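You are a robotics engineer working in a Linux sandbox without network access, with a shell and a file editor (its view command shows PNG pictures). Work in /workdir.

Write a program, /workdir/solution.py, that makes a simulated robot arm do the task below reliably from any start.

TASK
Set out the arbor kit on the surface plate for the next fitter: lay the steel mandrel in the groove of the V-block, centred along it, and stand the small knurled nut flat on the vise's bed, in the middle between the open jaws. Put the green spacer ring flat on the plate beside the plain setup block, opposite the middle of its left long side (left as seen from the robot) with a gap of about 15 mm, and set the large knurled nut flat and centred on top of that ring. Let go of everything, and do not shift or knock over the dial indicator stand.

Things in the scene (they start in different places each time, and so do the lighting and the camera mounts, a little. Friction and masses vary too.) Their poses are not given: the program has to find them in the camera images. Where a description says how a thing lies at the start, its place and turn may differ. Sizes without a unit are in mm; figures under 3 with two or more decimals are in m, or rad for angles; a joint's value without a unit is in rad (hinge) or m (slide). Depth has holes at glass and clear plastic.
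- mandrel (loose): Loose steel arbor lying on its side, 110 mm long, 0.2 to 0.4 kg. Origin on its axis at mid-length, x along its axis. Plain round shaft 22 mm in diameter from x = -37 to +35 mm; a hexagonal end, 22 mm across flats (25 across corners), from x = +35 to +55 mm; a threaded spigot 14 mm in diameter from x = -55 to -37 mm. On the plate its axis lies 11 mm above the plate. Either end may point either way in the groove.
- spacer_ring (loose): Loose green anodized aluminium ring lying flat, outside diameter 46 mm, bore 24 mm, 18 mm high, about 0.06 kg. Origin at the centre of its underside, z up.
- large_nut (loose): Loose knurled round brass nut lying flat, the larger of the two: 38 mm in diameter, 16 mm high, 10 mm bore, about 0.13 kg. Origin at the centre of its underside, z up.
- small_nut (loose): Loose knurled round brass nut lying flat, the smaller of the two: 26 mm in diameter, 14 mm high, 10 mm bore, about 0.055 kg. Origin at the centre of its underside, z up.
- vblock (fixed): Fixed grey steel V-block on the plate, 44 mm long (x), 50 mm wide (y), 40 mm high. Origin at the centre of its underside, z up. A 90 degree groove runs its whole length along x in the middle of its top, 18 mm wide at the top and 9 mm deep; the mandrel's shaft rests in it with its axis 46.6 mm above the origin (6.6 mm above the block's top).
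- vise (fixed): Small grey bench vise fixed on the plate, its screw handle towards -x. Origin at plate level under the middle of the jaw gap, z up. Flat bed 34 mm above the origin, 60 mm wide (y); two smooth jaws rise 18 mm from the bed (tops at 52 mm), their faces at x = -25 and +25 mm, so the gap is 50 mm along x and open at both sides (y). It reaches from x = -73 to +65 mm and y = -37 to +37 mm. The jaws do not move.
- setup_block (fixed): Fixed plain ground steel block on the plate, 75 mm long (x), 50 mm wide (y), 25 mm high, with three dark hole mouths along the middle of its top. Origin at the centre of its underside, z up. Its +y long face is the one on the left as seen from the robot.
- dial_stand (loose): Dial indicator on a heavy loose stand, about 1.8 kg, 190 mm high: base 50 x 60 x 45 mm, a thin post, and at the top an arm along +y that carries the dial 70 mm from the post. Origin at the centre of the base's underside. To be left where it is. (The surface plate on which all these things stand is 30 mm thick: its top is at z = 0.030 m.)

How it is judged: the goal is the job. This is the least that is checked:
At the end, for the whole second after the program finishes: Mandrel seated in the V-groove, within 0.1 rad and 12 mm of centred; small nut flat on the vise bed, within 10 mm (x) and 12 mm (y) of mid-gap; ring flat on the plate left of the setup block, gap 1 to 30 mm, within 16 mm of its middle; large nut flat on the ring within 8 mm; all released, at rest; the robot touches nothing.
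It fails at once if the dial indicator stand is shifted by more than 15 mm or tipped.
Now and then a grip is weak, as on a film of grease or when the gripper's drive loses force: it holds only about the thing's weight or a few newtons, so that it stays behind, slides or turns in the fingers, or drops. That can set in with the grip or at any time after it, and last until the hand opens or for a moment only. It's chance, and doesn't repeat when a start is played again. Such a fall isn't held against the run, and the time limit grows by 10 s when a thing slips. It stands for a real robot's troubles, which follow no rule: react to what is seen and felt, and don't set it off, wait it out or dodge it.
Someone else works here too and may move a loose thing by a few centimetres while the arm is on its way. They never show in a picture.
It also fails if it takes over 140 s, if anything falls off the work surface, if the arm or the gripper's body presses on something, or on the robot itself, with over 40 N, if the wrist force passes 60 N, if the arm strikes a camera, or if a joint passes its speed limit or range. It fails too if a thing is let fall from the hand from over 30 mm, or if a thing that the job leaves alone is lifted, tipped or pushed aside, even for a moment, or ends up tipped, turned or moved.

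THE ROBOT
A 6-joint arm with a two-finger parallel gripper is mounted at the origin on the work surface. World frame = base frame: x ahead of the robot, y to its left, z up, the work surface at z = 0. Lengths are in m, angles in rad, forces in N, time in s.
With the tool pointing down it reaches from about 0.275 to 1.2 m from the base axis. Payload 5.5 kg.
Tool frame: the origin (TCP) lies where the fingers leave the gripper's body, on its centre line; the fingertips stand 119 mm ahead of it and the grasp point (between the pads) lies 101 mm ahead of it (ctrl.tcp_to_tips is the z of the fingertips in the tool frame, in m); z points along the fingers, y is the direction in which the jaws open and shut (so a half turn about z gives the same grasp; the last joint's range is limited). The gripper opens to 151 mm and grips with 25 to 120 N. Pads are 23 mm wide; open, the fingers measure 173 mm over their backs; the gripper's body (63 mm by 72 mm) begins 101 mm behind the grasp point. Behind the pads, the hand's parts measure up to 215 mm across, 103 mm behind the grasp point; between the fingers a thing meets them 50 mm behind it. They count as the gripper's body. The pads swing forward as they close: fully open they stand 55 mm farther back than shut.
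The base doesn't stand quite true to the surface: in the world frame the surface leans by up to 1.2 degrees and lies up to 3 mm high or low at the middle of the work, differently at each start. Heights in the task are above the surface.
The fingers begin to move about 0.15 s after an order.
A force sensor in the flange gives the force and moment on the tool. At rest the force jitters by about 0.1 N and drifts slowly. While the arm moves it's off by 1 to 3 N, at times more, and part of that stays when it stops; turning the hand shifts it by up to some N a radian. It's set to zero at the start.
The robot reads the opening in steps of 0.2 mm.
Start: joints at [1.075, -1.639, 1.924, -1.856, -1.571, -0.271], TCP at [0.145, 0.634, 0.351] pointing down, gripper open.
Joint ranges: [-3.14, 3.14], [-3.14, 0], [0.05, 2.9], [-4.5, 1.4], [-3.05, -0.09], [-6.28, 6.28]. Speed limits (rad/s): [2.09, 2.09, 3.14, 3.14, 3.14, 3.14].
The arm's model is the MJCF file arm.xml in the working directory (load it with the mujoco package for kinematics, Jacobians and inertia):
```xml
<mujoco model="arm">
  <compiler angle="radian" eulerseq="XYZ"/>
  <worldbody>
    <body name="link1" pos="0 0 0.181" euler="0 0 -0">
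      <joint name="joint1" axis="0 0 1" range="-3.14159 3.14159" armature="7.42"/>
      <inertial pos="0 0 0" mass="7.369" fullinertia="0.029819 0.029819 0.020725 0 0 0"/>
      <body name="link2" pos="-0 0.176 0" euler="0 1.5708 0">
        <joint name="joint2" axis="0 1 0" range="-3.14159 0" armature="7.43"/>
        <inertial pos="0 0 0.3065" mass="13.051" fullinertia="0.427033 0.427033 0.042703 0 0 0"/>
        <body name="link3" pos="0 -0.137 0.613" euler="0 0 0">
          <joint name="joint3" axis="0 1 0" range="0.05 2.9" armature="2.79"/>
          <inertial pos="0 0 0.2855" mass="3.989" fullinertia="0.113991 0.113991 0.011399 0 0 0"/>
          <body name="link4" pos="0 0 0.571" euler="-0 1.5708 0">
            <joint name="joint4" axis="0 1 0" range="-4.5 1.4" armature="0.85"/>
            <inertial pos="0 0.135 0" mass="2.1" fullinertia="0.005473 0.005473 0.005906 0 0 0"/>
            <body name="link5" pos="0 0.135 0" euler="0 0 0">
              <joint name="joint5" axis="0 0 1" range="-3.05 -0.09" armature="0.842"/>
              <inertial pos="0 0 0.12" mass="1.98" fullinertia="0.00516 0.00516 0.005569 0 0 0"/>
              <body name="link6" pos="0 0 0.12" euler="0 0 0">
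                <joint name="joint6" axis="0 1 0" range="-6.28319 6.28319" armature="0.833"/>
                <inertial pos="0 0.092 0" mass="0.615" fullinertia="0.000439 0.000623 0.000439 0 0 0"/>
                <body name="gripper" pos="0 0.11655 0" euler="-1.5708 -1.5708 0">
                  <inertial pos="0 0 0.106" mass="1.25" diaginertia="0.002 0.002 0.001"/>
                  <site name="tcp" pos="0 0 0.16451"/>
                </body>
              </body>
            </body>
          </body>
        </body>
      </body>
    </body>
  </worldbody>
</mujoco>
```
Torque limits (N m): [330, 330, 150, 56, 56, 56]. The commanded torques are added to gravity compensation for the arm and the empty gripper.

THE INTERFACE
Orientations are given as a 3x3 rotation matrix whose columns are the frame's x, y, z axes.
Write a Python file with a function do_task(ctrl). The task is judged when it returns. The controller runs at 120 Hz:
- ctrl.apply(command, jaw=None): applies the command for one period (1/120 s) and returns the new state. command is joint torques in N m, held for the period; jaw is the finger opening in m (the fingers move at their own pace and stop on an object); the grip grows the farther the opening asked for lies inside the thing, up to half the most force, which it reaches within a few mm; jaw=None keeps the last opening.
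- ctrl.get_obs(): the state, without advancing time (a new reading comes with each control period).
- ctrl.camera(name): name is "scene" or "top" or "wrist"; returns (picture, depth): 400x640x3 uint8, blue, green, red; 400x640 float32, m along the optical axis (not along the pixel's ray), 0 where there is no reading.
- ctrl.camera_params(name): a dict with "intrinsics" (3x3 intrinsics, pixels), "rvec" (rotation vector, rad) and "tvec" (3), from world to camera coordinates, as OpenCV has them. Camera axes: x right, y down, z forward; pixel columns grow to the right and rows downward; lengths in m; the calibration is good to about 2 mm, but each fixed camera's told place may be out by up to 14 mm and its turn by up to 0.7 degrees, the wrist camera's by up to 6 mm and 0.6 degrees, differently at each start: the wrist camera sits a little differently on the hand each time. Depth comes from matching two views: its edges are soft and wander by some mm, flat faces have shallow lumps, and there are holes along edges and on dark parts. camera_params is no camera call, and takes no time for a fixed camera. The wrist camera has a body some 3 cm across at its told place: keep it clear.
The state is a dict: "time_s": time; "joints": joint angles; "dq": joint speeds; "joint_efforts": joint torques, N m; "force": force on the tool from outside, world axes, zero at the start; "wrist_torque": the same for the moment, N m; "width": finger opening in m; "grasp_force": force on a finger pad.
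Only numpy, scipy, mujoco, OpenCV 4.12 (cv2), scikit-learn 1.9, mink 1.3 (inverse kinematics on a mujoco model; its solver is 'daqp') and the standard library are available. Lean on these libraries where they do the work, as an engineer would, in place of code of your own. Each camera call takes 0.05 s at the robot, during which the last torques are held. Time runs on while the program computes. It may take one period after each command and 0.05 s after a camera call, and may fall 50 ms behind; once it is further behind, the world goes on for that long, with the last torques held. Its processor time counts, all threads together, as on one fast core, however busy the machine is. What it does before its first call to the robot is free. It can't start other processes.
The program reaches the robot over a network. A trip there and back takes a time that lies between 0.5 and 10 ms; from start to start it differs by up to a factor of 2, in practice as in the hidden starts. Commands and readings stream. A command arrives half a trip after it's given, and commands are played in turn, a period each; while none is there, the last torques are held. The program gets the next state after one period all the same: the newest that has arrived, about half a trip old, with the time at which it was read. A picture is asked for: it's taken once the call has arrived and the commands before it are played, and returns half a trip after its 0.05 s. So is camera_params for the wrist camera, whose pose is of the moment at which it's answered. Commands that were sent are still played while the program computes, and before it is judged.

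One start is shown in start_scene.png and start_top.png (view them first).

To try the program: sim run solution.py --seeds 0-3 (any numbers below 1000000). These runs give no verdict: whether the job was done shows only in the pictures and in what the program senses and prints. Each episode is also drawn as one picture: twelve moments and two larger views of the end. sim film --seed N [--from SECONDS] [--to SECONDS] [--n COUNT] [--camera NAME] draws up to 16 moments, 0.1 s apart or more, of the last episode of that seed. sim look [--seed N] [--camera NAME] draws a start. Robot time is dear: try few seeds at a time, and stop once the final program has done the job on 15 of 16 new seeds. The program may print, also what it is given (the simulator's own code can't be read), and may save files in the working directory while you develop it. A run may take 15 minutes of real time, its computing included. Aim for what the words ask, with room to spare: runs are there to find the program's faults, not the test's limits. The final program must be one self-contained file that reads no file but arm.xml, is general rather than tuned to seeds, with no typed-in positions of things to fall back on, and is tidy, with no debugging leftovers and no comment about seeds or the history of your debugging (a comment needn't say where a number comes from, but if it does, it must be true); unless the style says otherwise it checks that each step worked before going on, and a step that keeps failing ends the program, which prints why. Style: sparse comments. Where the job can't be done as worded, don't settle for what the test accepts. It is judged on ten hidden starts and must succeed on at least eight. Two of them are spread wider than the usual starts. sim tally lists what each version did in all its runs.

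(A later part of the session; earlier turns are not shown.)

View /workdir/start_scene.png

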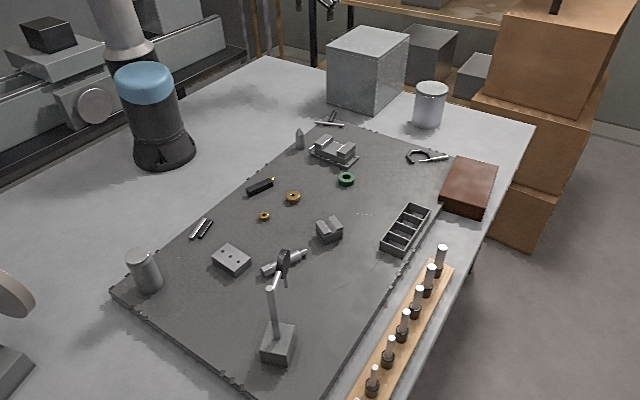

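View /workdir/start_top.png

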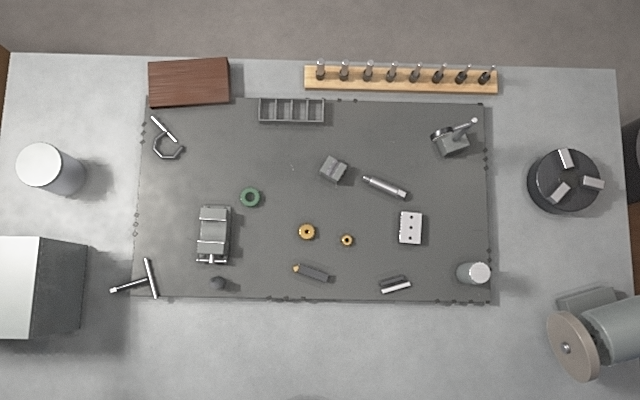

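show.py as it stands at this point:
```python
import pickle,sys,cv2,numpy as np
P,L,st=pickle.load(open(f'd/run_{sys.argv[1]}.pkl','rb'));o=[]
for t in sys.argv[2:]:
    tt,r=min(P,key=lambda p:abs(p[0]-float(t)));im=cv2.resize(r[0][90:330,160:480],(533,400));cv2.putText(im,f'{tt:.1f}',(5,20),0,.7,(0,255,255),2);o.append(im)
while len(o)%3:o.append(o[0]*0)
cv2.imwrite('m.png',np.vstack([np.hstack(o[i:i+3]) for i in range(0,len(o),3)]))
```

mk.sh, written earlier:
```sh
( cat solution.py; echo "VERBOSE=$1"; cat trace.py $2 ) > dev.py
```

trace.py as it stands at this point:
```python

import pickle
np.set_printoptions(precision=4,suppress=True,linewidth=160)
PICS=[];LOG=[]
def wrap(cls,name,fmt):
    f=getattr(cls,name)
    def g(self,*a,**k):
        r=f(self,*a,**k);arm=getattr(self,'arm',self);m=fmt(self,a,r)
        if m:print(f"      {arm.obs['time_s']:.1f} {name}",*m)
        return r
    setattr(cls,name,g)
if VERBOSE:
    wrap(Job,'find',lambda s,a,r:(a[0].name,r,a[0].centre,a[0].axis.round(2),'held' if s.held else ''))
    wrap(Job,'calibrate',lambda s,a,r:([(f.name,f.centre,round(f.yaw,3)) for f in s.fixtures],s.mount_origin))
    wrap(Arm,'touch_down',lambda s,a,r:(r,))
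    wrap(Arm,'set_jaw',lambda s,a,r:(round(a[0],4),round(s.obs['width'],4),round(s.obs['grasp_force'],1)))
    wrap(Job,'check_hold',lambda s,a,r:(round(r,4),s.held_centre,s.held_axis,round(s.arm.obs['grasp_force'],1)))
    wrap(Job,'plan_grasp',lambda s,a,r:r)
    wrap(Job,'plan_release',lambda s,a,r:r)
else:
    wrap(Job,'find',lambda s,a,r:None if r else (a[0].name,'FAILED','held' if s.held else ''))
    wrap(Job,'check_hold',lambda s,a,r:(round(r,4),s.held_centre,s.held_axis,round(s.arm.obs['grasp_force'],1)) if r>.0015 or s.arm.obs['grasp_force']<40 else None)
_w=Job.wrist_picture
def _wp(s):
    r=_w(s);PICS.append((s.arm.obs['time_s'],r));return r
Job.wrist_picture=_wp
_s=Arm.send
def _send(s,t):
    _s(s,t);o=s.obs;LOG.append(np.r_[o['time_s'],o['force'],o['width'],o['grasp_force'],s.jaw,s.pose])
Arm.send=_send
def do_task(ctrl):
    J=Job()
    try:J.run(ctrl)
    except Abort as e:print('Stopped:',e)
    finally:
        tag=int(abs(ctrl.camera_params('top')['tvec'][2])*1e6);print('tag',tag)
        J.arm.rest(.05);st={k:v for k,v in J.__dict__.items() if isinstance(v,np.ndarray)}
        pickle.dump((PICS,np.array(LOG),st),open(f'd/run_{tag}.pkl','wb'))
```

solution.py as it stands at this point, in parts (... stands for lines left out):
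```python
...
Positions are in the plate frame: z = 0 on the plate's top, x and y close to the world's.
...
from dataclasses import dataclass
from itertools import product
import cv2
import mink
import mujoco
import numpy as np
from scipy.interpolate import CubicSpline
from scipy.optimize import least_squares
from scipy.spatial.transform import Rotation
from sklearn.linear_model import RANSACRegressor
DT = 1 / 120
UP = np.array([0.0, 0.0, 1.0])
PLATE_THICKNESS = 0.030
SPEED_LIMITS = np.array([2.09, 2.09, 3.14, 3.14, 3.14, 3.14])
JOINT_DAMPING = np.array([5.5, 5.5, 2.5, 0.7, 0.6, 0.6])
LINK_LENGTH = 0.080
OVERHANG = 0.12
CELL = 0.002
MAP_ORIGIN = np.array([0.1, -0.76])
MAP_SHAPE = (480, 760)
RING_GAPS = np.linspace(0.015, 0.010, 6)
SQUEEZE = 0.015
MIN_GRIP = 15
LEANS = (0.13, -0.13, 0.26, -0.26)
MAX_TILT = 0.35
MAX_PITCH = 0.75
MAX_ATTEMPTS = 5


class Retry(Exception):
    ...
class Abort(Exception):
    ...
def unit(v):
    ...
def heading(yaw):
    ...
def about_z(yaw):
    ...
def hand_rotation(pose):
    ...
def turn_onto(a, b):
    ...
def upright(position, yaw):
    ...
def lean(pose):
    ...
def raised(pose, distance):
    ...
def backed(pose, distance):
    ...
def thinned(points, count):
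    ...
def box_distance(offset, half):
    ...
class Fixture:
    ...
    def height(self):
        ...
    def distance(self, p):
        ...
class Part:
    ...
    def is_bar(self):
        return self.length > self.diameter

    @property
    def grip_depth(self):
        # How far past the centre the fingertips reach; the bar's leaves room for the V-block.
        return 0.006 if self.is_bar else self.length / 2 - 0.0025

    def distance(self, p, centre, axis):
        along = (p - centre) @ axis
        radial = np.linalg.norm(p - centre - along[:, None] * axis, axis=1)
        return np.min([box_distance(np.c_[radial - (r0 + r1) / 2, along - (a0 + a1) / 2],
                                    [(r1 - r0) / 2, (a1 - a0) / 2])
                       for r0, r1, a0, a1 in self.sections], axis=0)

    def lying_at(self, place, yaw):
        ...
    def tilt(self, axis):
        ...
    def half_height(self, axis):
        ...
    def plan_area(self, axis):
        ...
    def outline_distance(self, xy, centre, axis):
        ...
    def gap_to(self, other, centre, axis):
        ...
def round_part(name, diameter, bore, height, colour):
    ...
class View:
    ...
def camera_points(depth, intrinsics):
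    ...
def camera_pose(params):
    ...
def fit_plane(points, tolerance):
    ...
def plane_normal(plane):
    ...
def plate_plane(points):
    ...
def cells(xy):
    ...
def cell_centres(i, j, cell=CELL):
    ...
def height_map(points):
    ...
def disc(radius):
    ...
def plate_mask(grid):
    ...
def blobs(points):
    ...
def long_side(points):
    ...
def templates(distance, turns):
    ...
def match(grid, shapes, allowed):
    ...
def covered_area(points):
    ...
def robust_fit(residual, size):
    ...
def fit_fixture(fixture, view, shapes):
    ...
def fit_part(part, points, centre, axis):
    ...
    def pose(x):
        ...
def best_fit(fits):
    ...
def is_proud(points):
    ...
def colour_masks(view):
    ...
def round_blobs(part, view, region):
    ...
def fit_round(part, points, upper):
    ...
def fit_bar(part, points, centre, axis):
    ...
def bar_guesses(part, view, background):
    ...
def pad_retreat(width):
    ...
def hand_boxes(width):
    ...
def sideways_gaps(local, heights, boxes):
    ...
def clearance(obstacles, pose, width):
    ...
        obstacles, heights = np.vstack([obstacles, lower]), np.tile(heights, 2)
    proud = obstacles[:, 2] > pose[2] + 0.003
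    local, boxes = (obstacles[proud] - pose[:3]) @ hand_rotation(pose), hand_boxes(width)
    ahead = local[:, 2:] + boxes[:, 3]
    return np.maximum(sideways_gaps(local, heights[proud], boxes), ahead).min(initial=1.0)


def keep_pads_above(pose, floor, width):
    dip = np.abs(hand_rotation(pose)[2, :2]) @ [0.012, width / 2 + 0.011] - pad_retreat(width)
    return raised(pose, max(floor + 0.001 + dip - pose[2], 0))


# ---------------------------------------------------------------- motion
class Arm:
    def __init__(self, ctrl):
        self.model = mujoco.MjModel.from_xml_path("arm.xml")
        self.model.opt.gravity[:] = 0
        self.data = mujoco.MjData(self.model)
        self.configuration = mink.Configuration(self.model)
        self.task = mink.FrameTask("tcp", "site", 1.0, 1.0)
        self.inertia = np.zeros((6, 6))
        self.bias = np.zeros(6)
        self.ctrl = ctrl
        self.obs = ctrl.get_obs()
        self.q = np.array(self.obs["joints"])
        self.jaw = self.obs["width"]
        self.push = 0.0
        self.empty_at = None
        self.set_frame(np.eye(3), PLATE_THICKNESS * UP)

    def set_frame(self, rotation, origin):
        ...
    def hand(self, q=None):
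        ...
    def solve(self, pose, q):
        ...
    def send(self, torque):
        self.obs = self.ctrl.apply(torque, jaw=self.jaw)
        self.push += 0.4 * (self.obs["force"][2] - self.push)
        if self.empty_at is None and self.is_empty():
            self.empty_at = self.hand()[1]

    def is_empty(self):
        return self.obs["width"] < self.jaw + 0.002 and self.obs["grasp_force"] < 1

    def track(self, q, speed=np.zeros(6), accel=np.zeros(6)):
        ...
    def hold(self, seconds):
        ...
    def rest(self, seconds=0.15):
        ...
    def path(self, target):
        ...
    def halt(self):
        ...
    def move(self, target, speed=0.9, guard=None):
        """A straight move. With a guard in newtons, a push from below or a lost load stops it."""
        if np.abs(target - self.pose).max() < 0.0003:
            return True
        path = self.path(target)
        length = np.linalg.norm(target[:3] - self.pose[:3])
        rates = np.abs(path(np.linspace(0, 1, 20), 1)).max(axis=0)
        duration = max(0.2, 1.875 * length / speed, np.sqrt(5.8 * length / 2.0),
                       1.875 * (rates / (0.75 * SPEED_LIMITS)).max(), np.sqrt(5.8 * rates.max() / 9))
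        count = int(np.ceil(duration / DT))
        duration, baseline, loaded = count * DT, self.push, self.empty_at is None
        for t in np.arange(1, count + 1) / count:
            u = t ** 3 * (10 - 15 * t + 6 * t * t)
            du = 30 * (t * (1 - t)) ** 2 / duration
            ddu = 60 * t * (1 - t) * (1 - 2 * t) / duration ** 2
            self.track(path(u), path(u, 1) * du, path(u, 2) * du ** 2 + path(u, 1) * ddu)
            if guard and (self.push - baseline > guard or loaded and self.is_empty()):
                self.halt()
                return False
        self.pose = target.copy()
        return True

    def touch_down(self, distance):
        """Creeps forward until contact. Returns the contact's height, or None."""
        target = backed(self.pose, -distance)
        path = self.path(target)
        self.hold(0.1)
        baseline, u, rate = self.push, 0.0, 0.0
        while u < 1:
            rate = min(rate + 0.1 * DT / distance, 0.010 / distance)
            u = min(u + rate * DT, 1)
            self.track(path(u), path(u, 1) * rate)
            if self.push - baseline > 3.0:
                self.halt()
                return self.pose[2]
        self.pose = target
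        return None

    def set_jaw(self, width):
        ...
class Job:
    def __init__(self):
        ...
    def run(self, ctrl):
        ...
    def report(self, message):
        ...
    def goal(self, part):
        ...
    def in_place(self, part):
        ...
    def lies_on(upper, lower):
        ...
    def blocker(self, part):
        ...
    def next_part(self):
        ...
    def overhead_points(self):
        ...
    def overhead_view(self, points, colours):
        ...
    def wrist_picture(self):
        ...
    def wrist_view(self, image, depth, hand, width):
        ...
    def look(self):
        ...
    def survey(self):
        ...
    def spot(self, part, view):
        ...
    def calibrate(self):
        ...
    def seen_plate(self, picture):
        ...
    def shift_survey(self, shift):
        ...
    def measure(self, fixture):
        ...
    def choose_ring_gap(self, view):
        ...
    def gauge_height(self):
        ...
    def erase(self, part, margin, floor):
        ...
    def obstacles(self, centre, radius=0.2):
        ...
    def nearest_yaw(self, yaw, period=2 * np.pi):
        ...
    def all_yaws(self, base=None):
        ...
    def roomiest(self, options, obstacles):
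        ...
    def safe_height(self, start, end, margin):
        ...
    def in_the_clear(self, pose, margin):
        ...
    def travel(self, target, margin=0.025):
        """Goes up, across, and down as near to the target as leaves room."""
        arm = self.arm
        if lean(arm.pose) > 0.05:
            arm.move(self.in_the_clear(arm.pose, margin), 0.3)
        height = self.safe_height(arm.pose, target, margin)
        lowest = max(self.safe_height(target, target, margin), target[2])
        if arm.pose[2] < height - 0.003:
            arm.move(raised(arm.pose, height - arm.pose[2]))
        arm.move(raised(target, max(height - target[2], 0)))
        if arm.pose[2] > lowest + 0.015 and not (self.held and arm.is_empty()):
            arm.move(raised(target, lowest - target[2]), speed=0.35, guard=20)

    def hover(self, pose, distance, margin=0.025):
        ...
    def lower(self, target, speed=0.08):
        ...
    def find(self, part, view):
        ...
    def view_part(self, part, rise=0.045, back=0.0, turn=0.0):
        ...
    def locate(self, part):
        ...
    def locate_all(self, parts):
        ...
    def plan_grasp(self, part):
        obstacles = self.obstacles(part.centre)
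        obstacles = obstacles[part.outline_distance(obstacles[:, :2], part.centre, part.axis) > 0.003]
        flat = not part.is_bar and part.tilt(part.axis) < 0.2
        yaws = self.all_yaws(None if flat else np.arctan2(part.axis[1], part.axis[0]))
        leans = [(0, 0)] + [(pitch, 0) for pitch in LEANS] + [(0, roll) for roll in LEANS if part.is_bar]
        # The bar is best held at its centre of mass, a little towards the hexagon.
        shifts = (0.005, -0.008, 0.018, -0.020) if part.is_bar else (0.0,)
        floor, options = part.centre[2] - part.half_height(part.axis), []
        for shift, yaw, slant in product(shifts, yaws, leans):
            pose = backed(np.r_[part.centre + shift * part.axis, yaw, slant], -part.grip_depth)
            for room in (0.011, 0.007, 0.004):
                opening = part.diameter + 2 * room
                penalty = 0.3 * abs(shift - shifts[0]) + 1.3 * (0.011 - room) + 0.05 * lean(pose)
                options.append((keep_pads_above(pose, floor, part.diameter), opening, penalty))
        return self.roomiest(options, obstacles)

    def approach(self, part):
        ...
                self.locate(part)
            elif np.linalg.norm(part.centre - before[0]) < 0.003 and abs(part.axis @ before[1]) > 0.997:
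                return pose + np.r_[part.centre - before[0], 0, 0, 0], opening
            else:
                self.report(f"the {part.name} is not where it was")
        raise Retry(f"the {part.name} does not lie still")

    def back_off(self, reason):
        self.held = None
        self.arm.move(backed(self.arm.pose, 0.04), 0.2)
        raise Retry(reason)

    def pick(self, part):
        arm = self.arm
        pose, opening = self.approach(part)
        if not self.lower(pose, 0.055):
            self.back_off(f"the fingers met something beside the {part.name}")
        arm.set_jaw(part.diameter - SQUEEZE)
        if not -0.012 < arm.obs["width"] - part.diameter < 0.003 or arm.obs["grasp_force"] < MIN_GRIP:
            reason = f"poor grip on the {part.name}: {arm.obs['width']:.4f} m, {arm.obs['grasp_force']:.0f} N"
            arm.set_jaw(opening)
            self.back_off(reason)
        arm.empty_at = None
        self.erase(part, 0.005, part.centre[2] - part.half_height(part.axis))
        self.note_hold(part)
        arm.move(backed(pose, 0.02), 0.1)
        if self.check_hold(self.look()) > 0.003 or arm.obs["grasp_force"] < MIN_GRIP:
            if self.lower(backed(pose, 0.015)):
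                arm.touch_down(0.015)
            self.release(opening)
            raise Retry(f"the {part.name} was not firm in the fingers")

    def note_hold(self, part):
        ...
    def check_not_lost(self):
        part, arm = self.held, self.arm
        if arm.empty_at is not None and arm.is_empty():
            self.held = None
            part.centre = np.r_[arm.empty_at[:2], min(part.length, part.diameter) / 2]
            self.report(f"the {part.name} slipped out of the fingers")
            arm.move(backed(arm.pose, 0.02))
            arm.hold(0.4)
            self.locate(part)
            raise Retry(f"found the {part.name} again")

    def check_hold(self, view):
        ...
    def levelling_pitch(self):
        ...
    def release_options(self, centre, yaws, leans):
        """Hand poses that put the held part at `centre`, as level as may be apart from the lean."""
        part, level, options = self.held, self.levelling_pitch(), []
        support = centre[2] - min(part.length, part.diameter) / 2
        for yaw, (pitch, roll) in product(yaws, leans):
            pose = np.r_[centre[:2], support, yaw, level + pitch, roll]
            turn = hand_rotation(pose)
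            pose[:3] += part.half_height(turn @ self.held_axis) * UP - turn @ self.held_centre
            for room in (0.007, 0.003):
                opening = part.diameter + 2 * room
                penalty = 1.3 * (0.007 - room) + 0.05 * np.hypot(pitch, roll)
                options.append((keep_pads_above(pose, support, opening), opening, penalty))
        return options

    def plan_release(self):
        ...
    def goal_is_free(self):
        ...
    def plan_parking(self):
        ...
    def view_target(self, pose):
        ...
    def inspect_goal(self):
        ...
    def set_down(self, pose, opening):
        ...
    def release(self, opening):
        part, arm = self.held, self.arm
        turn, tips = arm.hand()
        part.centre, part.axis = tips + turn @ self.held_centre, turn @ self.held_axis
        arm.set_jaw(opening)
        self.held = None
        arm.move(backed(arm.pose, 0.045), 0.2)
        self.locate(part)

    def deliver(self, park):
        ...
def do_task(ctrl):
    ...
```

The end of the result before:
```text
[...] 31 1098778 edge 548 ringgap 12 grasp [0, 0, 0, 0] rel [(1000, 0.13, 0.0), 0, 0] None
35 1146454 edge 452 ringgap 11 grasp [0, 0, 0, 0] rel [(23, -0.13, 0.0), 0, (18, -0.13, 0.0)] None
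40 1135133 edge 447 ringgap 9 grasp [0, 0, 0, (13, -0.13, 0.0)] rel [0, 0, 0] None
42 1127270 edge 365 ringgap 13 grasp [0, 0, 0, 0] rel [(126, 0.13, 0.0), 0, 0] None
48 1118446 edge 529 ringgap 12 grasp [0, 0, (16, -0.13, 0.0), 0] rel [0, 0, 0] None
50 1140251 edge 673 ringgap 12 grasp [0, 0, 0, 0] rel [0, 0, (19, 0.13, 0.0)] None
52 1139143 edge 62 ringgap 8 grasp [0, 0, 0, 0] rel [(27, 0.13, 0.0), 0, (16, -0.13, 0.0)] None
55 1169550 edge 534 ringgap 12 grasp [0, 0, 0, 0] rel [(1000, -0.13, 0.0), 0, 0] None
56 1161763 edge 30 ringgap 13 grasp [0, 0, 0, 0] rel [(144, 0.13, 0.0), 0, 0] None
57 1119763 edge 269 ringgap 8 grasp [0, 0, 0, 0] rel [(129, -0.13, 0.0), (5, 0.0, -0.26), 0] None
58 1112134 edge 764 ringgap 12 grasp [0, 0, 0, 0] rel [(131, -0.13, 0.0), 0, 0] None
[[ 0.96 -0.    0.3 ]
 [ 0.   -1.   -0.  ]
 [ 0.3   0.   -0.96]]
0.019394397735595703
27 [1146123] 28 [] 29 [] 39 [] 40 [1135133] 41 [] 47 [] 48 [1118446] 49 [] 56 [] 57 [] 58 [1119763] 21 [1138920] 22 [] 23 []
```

```bash
cd /workdir; python - <<'E'
s=open('solution.py').read()
s=s.replace("0.05 * lean(pose)\n                options","lean_penalty(lean(pose))\n                options").replace("0.05 * np.hypot(pitch, roll)","lean_penalty(np.hypot(pitch, roll))")
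s=s.replace('''def keep_pads_above''','''def lean_penalty(angle):
    """The clearance that leaning the hand must win to be worth it."""
    return 0.009 + 0.025 * angle if angle else 0.0


def keep_pads_above''')
open('solution.py','w').write(s)
E
python - <<'E'
s=open('/workdir/trace.py').read()
s=s.replace("else:\n    wrap(Job,'find'","else:\n    for n in('plan_grasp','plan_release'):wrap(Job,n,lambda s,a,r:r if r[0] is None or lean(r[0]) else None)\n    wrap(Job,'choose_ring_gap',lambda s,a,r:(s.ring_gap,s.ring_has_footing) if s.ring_gap<.0149 else None)\n    wrap(Job,'find'")
open('/workdir/trace.py','w').write(s)
E
sh mk.sh 0; sim run dev.py --seeds 27,40,48,58,21,10
```

```text
seed 27: ran (59.41 s, 1.55 s of it while the program computed)
  peaks (forces smoothed over 0.04 s; joint_speed as a share of its limit): {'wrist_N': 13.05, 'joint_speed': 0.74}; upsets: ['mandrel was moved 32 mm at 2.4 s']
  printed:
      20.4 s  the mandrel is set down 0.8 mm from its goal
          22.5 plan_grasp [ 0.669  -0.2585  0.0022 -3.0399 -0.26    0.    ] 0.048
          29.2 plan_release [ 0.5569 -0.3163  0.0375 -3.3813 -0.2666  0.    ] 0.04
          31.6 plan_release [ 0.5567 -0.3163  0.0379 -3.3813 -0.2602  0.    ] 0.04
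      36.4 s  the small nut is set down 0.5 mm from its goal
      46.0 s  the ring is set down 0.3 mm from its goal
      54.1 s  the large nut is set down 0.7 mm from its goal
      58.0 s  the kit is set out
    tag 1146123
seed 40: ran (61.86 s, 1.11 s of it while the program computed)
  peaks (forces smoothed over 0.04 s; joint_speed as a share of its limit): {'wrist_N': 14.17, 'joint_speed': 0.74}
  printed:
      22.4 s  the mandrel is set down 0.5 mm from its goal
      31.3 s  the small nut is set down 0.4 mm from its goal
      41.1 s  the ring is set down 0.2 mm from its goal
          42.9 plan_grasp [ 0.6482 -0.2548  0.0024  3.2757 -0.13    0.    ] 0.06
          49.4 plan_release [ 0.7288 -0.0172  0.0239  3.2757 -0.0024  0.    ] 0.052
          52.9 plan_release [ 0.7292 -0.0173  0.0216  4.0611 -0.1318  0.    ] 0.052
      56.5 s  the large nut is set down 0.5 mm from its goal
      60.5 s  the kit is set out
    tag 1135133
seed 48: ran (59.3 s, 1.51 s of it while the program computed)
  peaks (forces smoothed over 0.04 s; joint_speed as a share of its limit): {'wrist_N': 12.44, 'joint_speed': 0.75}; upsets: ['mandrel was moved 16 mm at 8.1 s']
  printed:
      20.7 s  the mandrel is set down 0.7 mm from its goal
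          26.8 check_hold 0.0032 [ 0.0004  0.     -0.0003] [ 0.0087  0.     -1.    ] 66.1
      30.3 s  the small nut is set down 0.6 mm from its goal
          32.2 plan_grasp [ 0.6229 -0.3119  0.0028  0.0121  0.26    0.    ] 0.068
          37.1 plan_release [ 0.6321 -0.0925  0.0035  1.3211  0.2585  0.    ] 0.06
          40.6 plan_release [ 0.632  -0.093   0.0036  1.3211  0.2625  0.    ] 0.06
      45.0 s  the ring is set down 0.8 mm from its goal
      54.9 s  the large nut is set down 0.3 mm from its goal
      57.9 s  the kit is set out
    tag 1118446
seed 58: ran (58.58 s, 1.32 s of it while the program computed)
  peaks (forces smoothed over 0.04 s; joint_speed as a share of its limit): {'wrist_N': 12.95, 'joint_speed': 0.74}; upsets: ['mandrel was moved 17 mm at 7.0 s']
  printed:
          18.2 plan_release [ 0.5424  0.3873  0.0493 -3.8311  0.13    0.    ] 0.036
      22.1 s  the mandrel is set down 1.0 mm from its goal
          26.4 plan_release [ 0.6253 -0.2461  0.0407 -3.4254  0.      0.26  ] 0.04
          28.6 plan_release [ 0.6252 -0.246   0.0407 -3.4254  0.      0.26  ] 0.04
      34.5 s  the small nut is set down 0.5 mm from its goal
      44.5 s  the ring is set down 0.2 mm from its goal
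      52.2 s  the large nut is set down 0.3 mm from its goal
      57.2 s  the kit is set out
    tag 1119763
seed 21: ran (64.8 s, 1.18 s of it while the program computed)
  peaks (forces smoothed over 0.04 s; joint_speed as a share of its limit): {'wrist_N': 14.43, 'joint_speed': 0.75}
  printed:
      21.6 s  the mandrel is set down 0.7 mm from its goal
      31.4 s  the small nut is set down 0.4 mm from its goal
      41.2 s  the large nut is put aside for now
      51.2 s  the ring is set down 0.2 mm from its goal
          54.9 check_hold 0.0015 [ 0.     -0.     -0.0031] [ 0.0025  0.     -1.    ] 15.4
          56.1 check_hold 0.0002 [-0.0002 -0.     -0.0032] [ 0.0009 -0.     -1.    ] 15.4
      59.6 s  the large nut is set down 0.5 mm from its goal
      63.4 s  the kit is set out
    tag 1138920
seed 10: ran (35.74 s, 1.45 s of it while the program computed)
  peaks (forces smoothed over 0.04 s; joint_speed as a share of its limit): {'wrist_N': 12.5, 'joint_speed': 0.74}
  printed:
          10.9 choose_ring_gap 0.01 False
      22.4 s  the mandrel is set down 0.5 mm from its goal
      31.7 s  the small nut is set down 0.6 mm from its goal
    Stopped: the setup block is too near the plate's left edge for the ring to stand beside it; the mandrel and small nut are in place, the ring and large nut are not
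    tag 1171653
seed 10 drawn, picture: /workdir/pics/film_78_10.png
seed 21 drawn, picture: /workdir/pics/film_78_21.png
seed 27 drawn, picture: /workdir/pics/film_78_27.png
seed 40 drawn, picture: /workdir/pics/film_78_40.png
seed 48 drawn, picture: /workdir/pics/film_78_48.png
seed 58 drawn, picture: /workdir/pics/film_78_58.png
6 run
```

```bash
cd /workdir; sim tally | tail -3; sim film --seed 58 --from 28.5 --to 34.5 --n 12; python show.py 1119763 28.5 34.3 51;  cp m.png a.png; python show.py 1118446 24.5 26.7 30.2; cp m.png b.png; python show.py 1146123 24 26 27;python -c "
import cv2,numpy as np,pickle
cv2.imwrite('m.png',np.vstack([cv2.imread(f) for f in('a.png','b.png','m.png')]))
np.set_printoptions(precision=4,suppress=True,linewidth=160)
L=pickle.load(open('d/run_1118446.pkl','rb'))[1]
k=np.flatnonzero((L[:,0]>24)&(L[:,0]<28)&(abs(np.gradient(L[:,5]))>.5));print(L[k][:,[0,3,4,5,6,9]])"
```

View /workdir/m.png

View /workdir/pics/film_78_58.png

```text
version 7, dev.py: 2 runs, on seeds 10,12; peak wrist force 5 N, highest fall 0 mm, largest shift of a thing to be left alone 0 mm
version 8, dev.py: 6 runs, on seeds 10,21,27,40,48,58; peak wrist force 14 N, highest fall 1 mm, largest shift of a thing to be left alone 0 mm
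The program as it stands hasn't run.
picture: /workdir/pics/part_1_58.png
[[24.5333  0.7457  0.0256  0.3421  0.011   0.0023]
 [24.5417  2.5705  0.0244  4.3202  0.011   0.0023]
 [24.55   13.2877  0.0233 16.3093  0.011   0.0023]
 [24.5583 21.1622  0.0222 28.9616  0.011   0.0023]
 [24.5667 22.335   0.0212 40.7537  0.011   0.0023]
 [24.575  18.9794  0.0201 51.829   0.011   0.0023]
 [24.5833 12.99    0.0192 61.6379  0.011   0.0023]
 [24.65    3.0196  0.019  61.7707  0.011   0.0023]
 [26.1083 -0.6561  0.019  60.6039  0.011   0.0765]
 [26.1167 -1.712   0.019  52.4381  0.011   0.0765]
 [26.125  -3.6265  0.0176 65.5442  0.011   0.0765]]
```

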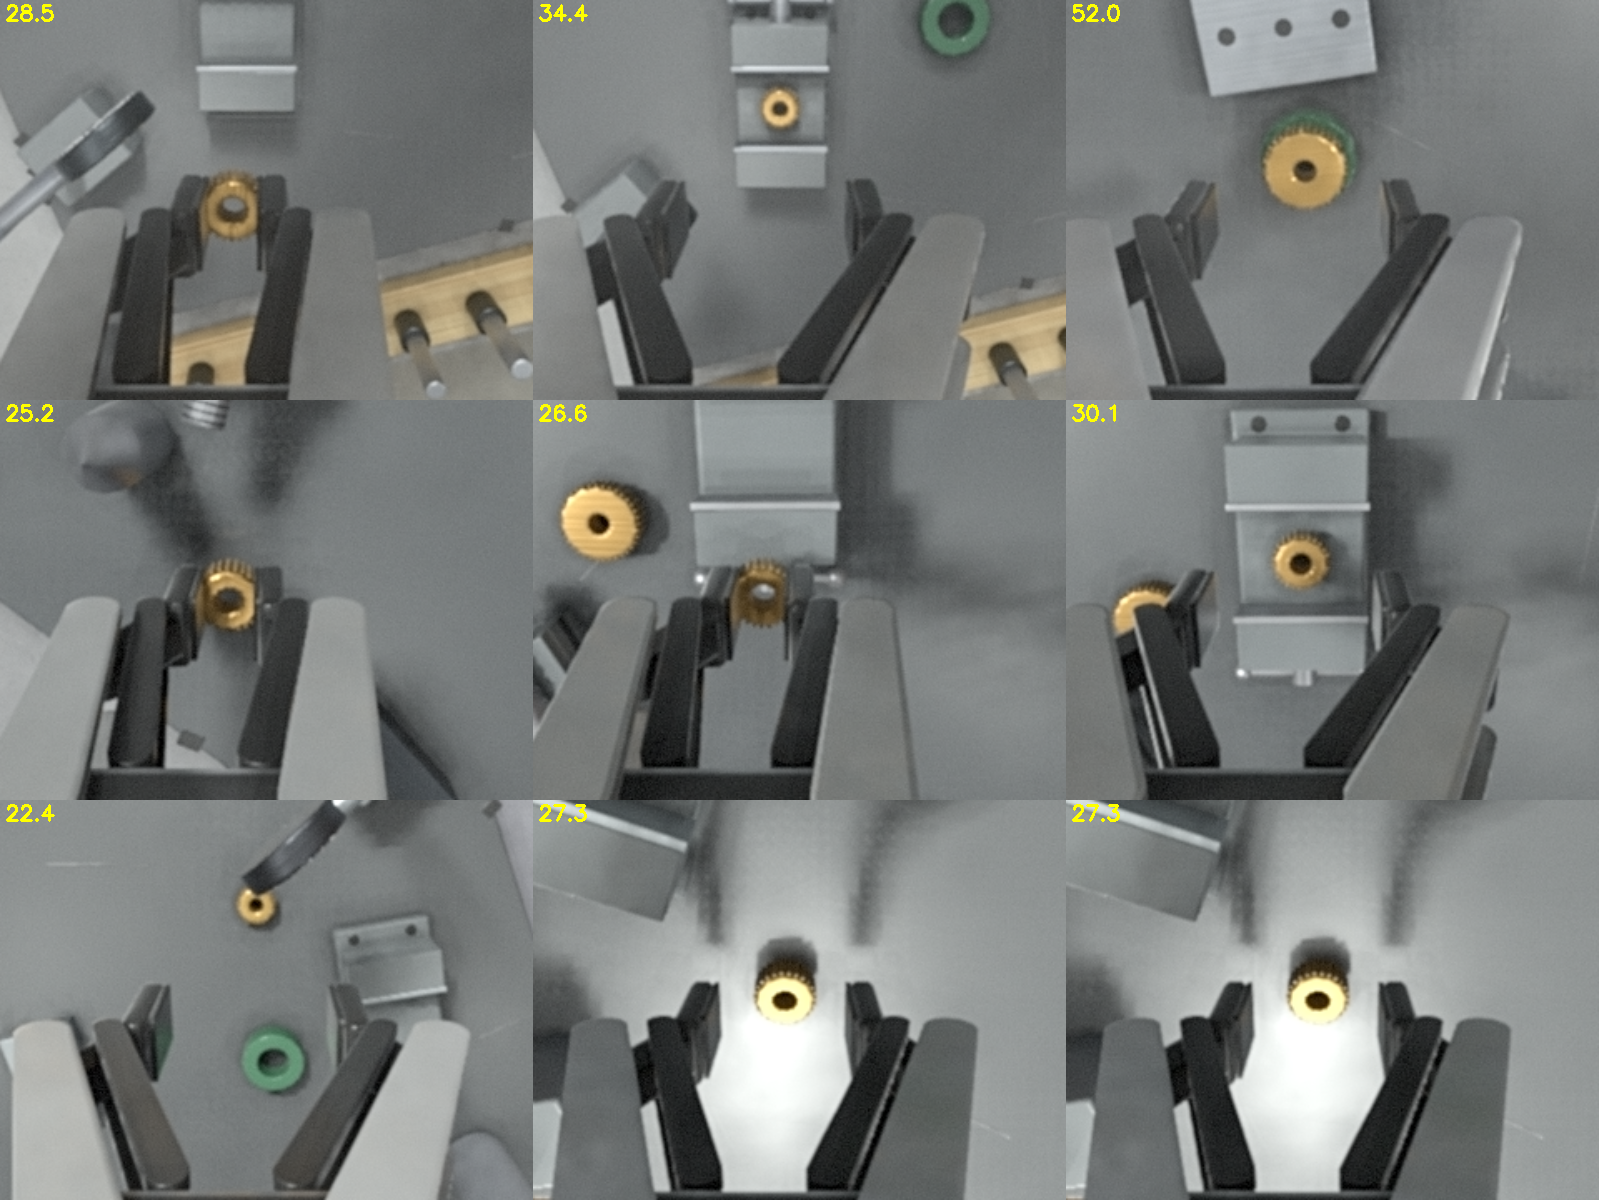

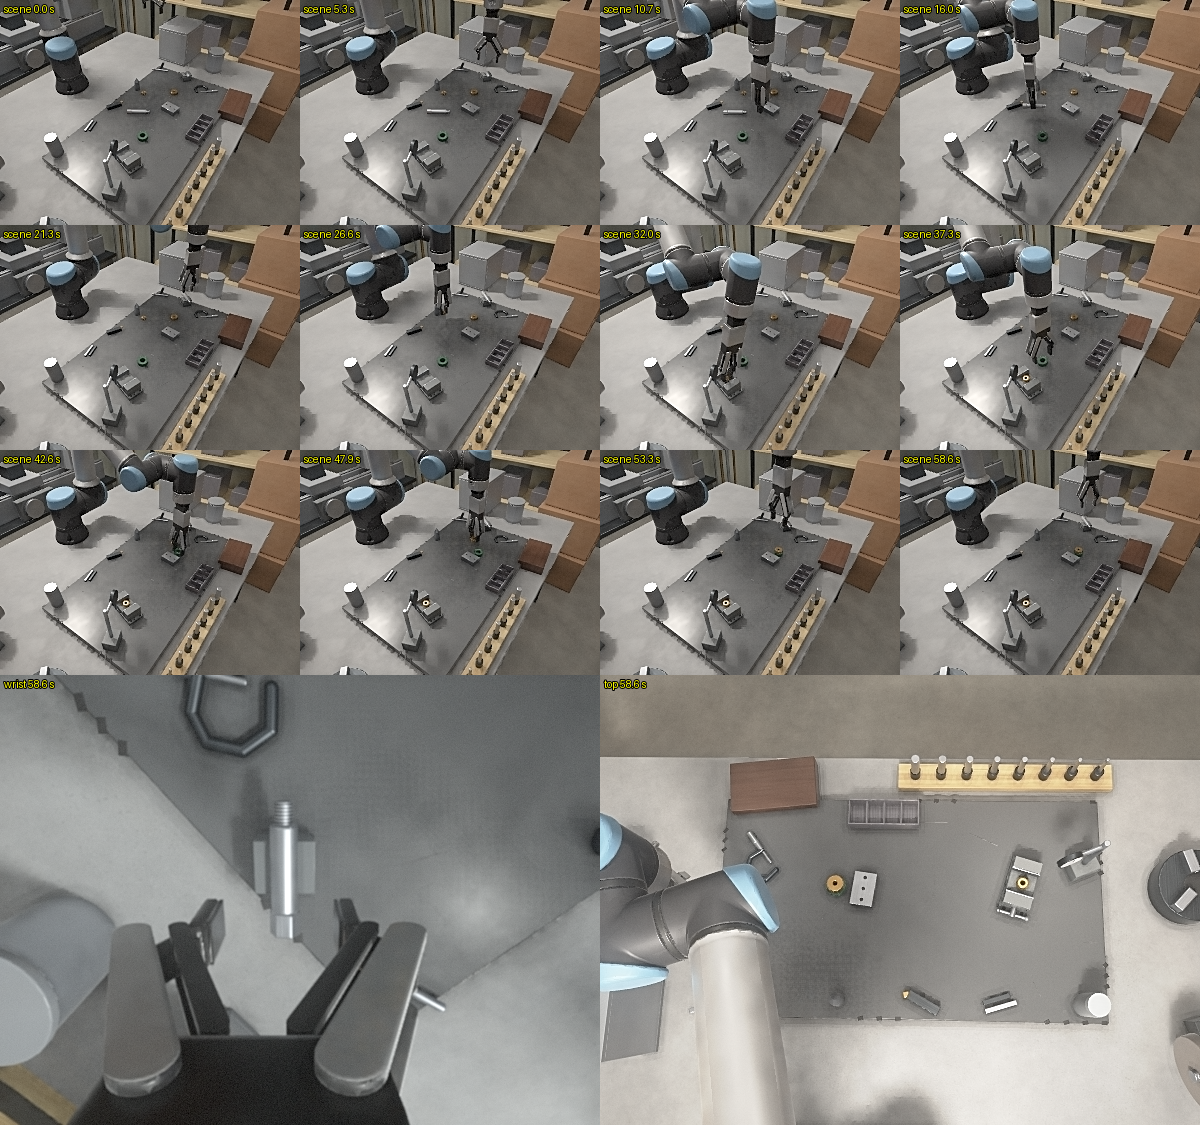

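```bash
cd /workdir; python - <<'E'
s=open('solution.py').read()
def rep(a,b,n=1):
    global s
    assert s.count(a)==n,(a,s.count(a))
    s=s.replace(a,b)
rep("SQUEEZE = 0.015\nMIN_GRIP = 15\n","MIN_GRIP = 12\n")
rep("part.diameter - SQUEEZE","part.diameter - part.squeeze")
rep('''    def distance(self, p, centre, axis):''','''    @property
    def squeeze(self):
        return 0.012 if self.is_bar else 0.006

    def distance(self, p, centre, axis):''')
rep("        self.empty_at = None\n        self.set_frame","        self.loaded = False\n        self.lost_at = None\n        self.set_frame")
rep('''        if self.empty_at is None and self.is_empty():
            self.empty_at = self.hand()[1]

    def is_empty(self):
        return self.obs["width"] < self.jaw + 0.002 and self.obs["grasp_force"] < 1
''','''        if not (self.loaded and self.obs["width"] < self.jaw + 0.001 and self.obs["grasp_force"] < 0.5):
            self.lost_at = None
        elif self.lost_at is None:
            self.lost_at = self.hand()[1]

    @property
    def lost_load(self):
        return self.lost_at is not None
''')
rep("duration, baseline, loaded = count * DT, self.push, self.empty_at is None","duration, baseline = count * DT, self.push")
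rep("or loaded and self.is_empty()):","or self.lost_load):")
rep("and not (self.held and arm.is_empty()):","and not arm.lost_load:")
rep("        arm.empty_at = None\n","        arm.loaded = True\n")
rep('''        if arm.empty_at is not None and arm.is_empty():
            self.held = None
            part.centre = np.r_[arm.empty_at[:2], min''','''        if arm.lost_load:
            self.held, arm.loaded = None, False
            part.centre = np.r_[arm.lost_at[:2], min''')
rep('''        arm.set_jaw(opening)
        self.held = None
''','''        self.held, arm.loaded = None, False
        arm.set_jaw(opening)
''')
rep('''    def back_off(self, reason):
        self.held = None
''','''    def back_off(self, reason):
''')
rep('''            if self.push - baseline > 3.0:
                self.halt()
                return self.pose[2]
''','''            if self.push - baseline > 3.0 or self.lost_load:
                self.halt()
                return self.pose[2]
''')
open('solution.py','w').write(s)
E
cat > inj.py <<'E'

import random
random.seed()
DONE={};ST={'until':-1,'at':None}
_send2=Arm.send
def _s2(s,t):
    now=s.obs['time_s']
    if ST['at'] and now>ST['at']:ST['at']=None;ST['until']=now+.2;print(f'   INJECT {now:.1f}',s.hand()[1])
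    j=s.jaw
    if now<ST['until']:
        ap=s.ctrl.apply
        class P:
            tcp_to_tips=s.ctrl.tcp_to_tips
            def apply(q,t,jaw):return ap(t,jaw=jaw+.025)
        c=s.ctrl;s.ctrl=P();_send2(s,t);s.ctrl=c
    else:_send2(s,t)
Arm.send=_s2
_d=Job.deliver
def _d2(s,park):
    if s.held.name not in DONE:DONE[s.held.name]=1;ST['at']=s.arm.obs['time_s']+random.uniform(.3,2.6)
    return _d(s,park)
Job.deliver=_d2
wrap(Arm,'set_jaw',lambda s,a,r:(round(a[0],4),round(s.obs['width'],4),round(s.obs['grasp_force'],1)) if s.obs['grasp_force']>0 else None)
_l=Job.locate
def _l2(s,p):
    _l(s,p)
    if p.tilt(p.axis)>.1 or p.centre[2]<0:print('      odd pose',p.name,p.centre,p.axis)
Job.locate=_l2
E
sh mk.sh 0 inj.py; sim run dev.py --seeds 7,8,9,11
```

```text
seed 7: ran (56.94 s, 1.62 s of it while the program computed)
  peaks (forces smoothed over 0.04 s; joint_speed as a share of its limit): {'wrist_N': 16.58, 'joint_speed': 0.74}
  printed:
          16.2 set_jaw 0.01 0.0167 63.2
       INJECT 18.8 [0.6507 0.0549 0.0487]
      20.8 s  the mandrel is set down 0.5 mm from its goal
          24.0 set_jaw 0.02 0.021 35.9
          24.7 check_hold 0.0004 [ 0.      0.     -0.0041] [ 0.0041 -0.     -1.    ] 35.4
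       INJECT 26.1 [ 0.5114 -0.1548  0.0804]
      27.0 s  the small nut slipped out of the fingers
      28.2 s  found the small nut again
          32.2 set_jaw 0.02 0.0212 39.8
          32.9 check_hold 0.0003 [ 0.0001 -0.     -0.004 ] [ 0.0047 -0.     -1.    ] 39.3
          34.5 check_hold 0.0003 [-0.0002  0.     -0.004 ] [-0.0052 -0.     -1.    ] 39.3
      37.8 s  the small nut is set down 0.5 mm from its goal
          40.9 set_jaw 0.04 0.0417 62.0
       INJECT 42.5 [ 0.5809 -0.0013  0.0805]
      43.3 s  the ring slipped out of the fingers
          44.6 find ring FAILED 
          45.5 find ring FAILED 
          47.7 find ring FAILED 
      47.7 s  looking for the ring from overhead
          52.2 find ring FAILED 
          55.6 find ring FAILED 
    Stopped: the ring cannot be found
    tag 1107112
seed 8: ran (51.48 s, 2.54 s of it while the program computed)
  peaks (forces smoothed over 0.04 s; joint_speed as a share of its limit): {'wrist_N': 11.34, 'joint_speed': 0.74}; upsets: ['mandrel was moved 16 mm at 8.4 s']
  printed:
          17.4 set_jaw 0.01 0.0167 62.9
       INJECT 19.7 [0.5348 0.3443 0.1429]
      20.6 s  the mandrel slipped out of the fingers
      22.2 s  found the mandrel again
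          25.3 set_jaw 0.01 0.0167 63.3
          26.2 check_hold 0.0143 [ 0.0094  0.     -0.0052] [-0.9998 -0.      0.0181] 62.2
      29.5 s  the mandrel was not firm in the fingers
          32.3 set_jaw 0.01 0.0167 63.3
          33.1 check_hold 0.0075 [ 0.0032  0.     -0.005 ] [ 1.      0.     -0.0004] 62.1
      36.4 s  the mandrel was not firm in the fingers
          39.1 set_jaw 0.01 0.0167 63.2
          39.9 check_hold 0.0142 [ 0.0093  0.     -0.0055] [-0.9999 -0.      0.0169] 62.0
      43.3 s  the mandrel was not firm in the fingers
          46.0 set_jaw 0.01 0.0167 63.3
          46.8 check_hold 0.0148 [ 0.01    0.     -0.0055] [-0.9999  0.      0.0155] 62.0
      50.1 s  the mandrel was not firm in the fingers
    Stopped: the mandrel is not in place after 5 attempts
    tag 1146145
seed 9: stopped at 75.95 s: the program stopped with an error, or used up its computing time (75.95 s, 1.4 s of it while the program computed)
  peaks (forces smoothed over 0.04 s; joint_speed as a share of its limit): {'wrist_N': 12.35, 'joint_speed': 0.74}; upsets: ['mandrel was moved 22 mm at 3.5 s']
  printed:
    Traceback (most recent call last):
      File "/workdir/dev.py", line 1267, in do_task
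        pickle.dump((PICS,np.array(LOG),st),open(f'd/run_{tag}.pkl','wb'))
        ~~~~~~~~~~~^^^^^^^^^^^^^^^^^^^^^^^^^^^^^^^^^^^^^^^^^^^^^^^^^^^^^^^
    OSError: [Errno 27] File too large
          16.9 set_jaw 0.01 0.0167 63.1
       INJECT 18.1 [ 0.4765 -0.0291  0.0692]
      18.9 s  the mandrel slipped out of the fingers
      20.3 s  found the mandrel again
          23.2 set_jaw 0.01 0.0167 63.3
      28.0 s  the mandrel is set down 0.7 mm from its goal
          31.3 set_jaw 0.02 0.0212 38.6
          32.0 check_hold 0.0003 [ 0.0002  0.     -0.0039] [-0.004  0.    -1.   ] 38.1
          33.9 check_hold 0.0002 [ 0.0002  0.     -0.004 ] [-0.0015  0.     -1.    ] 38.1
       INJECT 34.6 [ 0.5882 -0.3314  0.0675]
      36.7 s  the small nut is set down 0.6 mm from its goal
          40.9 set_jaw 0.04 0.0424 61.8
       INJECT 43.4 [0.6268 0.4266 0.0334]
      44.0 s  the ring slipped out of the fingers
          45.2 find ring FAILED 
          odd pose ring [ 0.6311  0.5025 -0.0209] [0.0009 0.0121 0.9999]
      46.1 s  found the ring again
          odd pose ring [ 0.6307  0.5028 -0.0212] [0.0056 0.0012 1.    ]
          49.8 set_jaw 0.04 0.0425 61.8
          50.5 find ring FAILED held
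      55.3 s  the ring is set down 0.6 mm from its goal
          59.5 set_jaw 0.032 0.0335 50.4
       INJECT 62.5 [0.627  0.4271 0.0514]
      63.1 s  the large nut slipped out of the fingers
      64.3 s  found the large nut again
          67.0 set_jaw 0.032 0.0333 47.6
      71.6 s  the large nut is set down 0.6 mm from its goal
      75.9 s  the kit is set out
    tag 1141329
seed 11: stopped at 73.28 s: the program stopped with an error, or used up its computing time (73.28 s, 1.82 s of it while the program computed)
  peaks (forces smoothed over 0.04 s; joint_speed as a share of its limit): {'wrist_N': 13.23, 'joint_speed': 0.74}
  printed:
    Traceback (most recent call last):
      File "/workdir/dev.py", line 1267, in do_task
        pickle.dump((PICS,np.array(LOG),st),open(f'd/run_{tag}.pkl','wb'))
        ~~~~~~~~~~~^^^^^^^^^^^^^^^^^^^^^^^^^^^^^^^^^^^^^^^^^^^^^^^^^^^^^^^
    OSError: [Errno 27] File too large
          15.8 set_jaw 0.01 0.0167 63.1
       INJECT 17.5 [0.4956 0.219  0.0715]
          17.9 check_hold 0.0009 [-0.0055  0.     -0.0051] [ 1.     -0.      0.0025] 0.0
      18.3 s  the mandrel slipped out of the fingers
      19.7 s  found the mandrel again
          22.6 set_jaw 0.01 0.0167 63.1
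          23.4 find mandrel FAILED held
      27.4 s  the mandrel is set down 0.3 mm from its goal
          34.2 set_jaw 0.02 0.021 33.0
          34.9 check_hold 0.0001 [ 0.0004 -0.     -0.004 ] [ 0.001 -0.    -1.   ] 32.5
       INJECT 35.9 [ 0.6268 -0.2613  0.2111]
      36.8 s  the small nut slipped out of the fingers
      38.5 s  found the small nut again
          41.5 set_jaw 0.02 0.0212 38.9
          42.2 check_hold 0.0001 [ 0.0003 -0.     -0.0039] [-0.0033 -0.     -1.    ] 38.5
          43.3 check_hold 0.0002 [ 0.0005 -0.     -0.0039] [-0.0011 -0.     -1.    ] 38.5
      46.6 s  the small nut is set down 0.5 mm from its goal
          49.7 set_jaw 0.04 0.0418 61.8
       INJECT 50.7 [ 0.5733 -0.186   0.0488]
      51.7 s  the ring slipped out of the fingers
      52.9 s  found the ring again
          55.8 set_jaw 0.04 0.0418 61.8
      61.3 s  the ring is set down 0.2 mm from its goal
          65.0 set_jaw 0.032 0.0329 34.8
          65.6 check_hold 0.0006 [-0.0003 -0.     -0.005 ] [-0.0058 -0.     -1.    ] 18.0
          67.3 check_hold 0.0067 [-0.0006 -0.      0.0017] [-0.0056 -0.     -1.    ] 28.1
       INJECT 68.1 [ 0.5018 -0.2797  0.0572]
      68.8 s  the large nut slipped out of the fingers
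      69.7 s  found the large nut again
      73.2 s  the kit is set out
    tag 1142879
seed 7 drawn, picture: /workdir/pics/film_82_7.png
seed 8 drawn, picture: /workdir/pics/film_82_8.png
seed 9 drawn, picture: /workdir/pics/film_82_9.png
seed 11 drawn, picture: /workdir/pics/film_82_11.png
4 run
```

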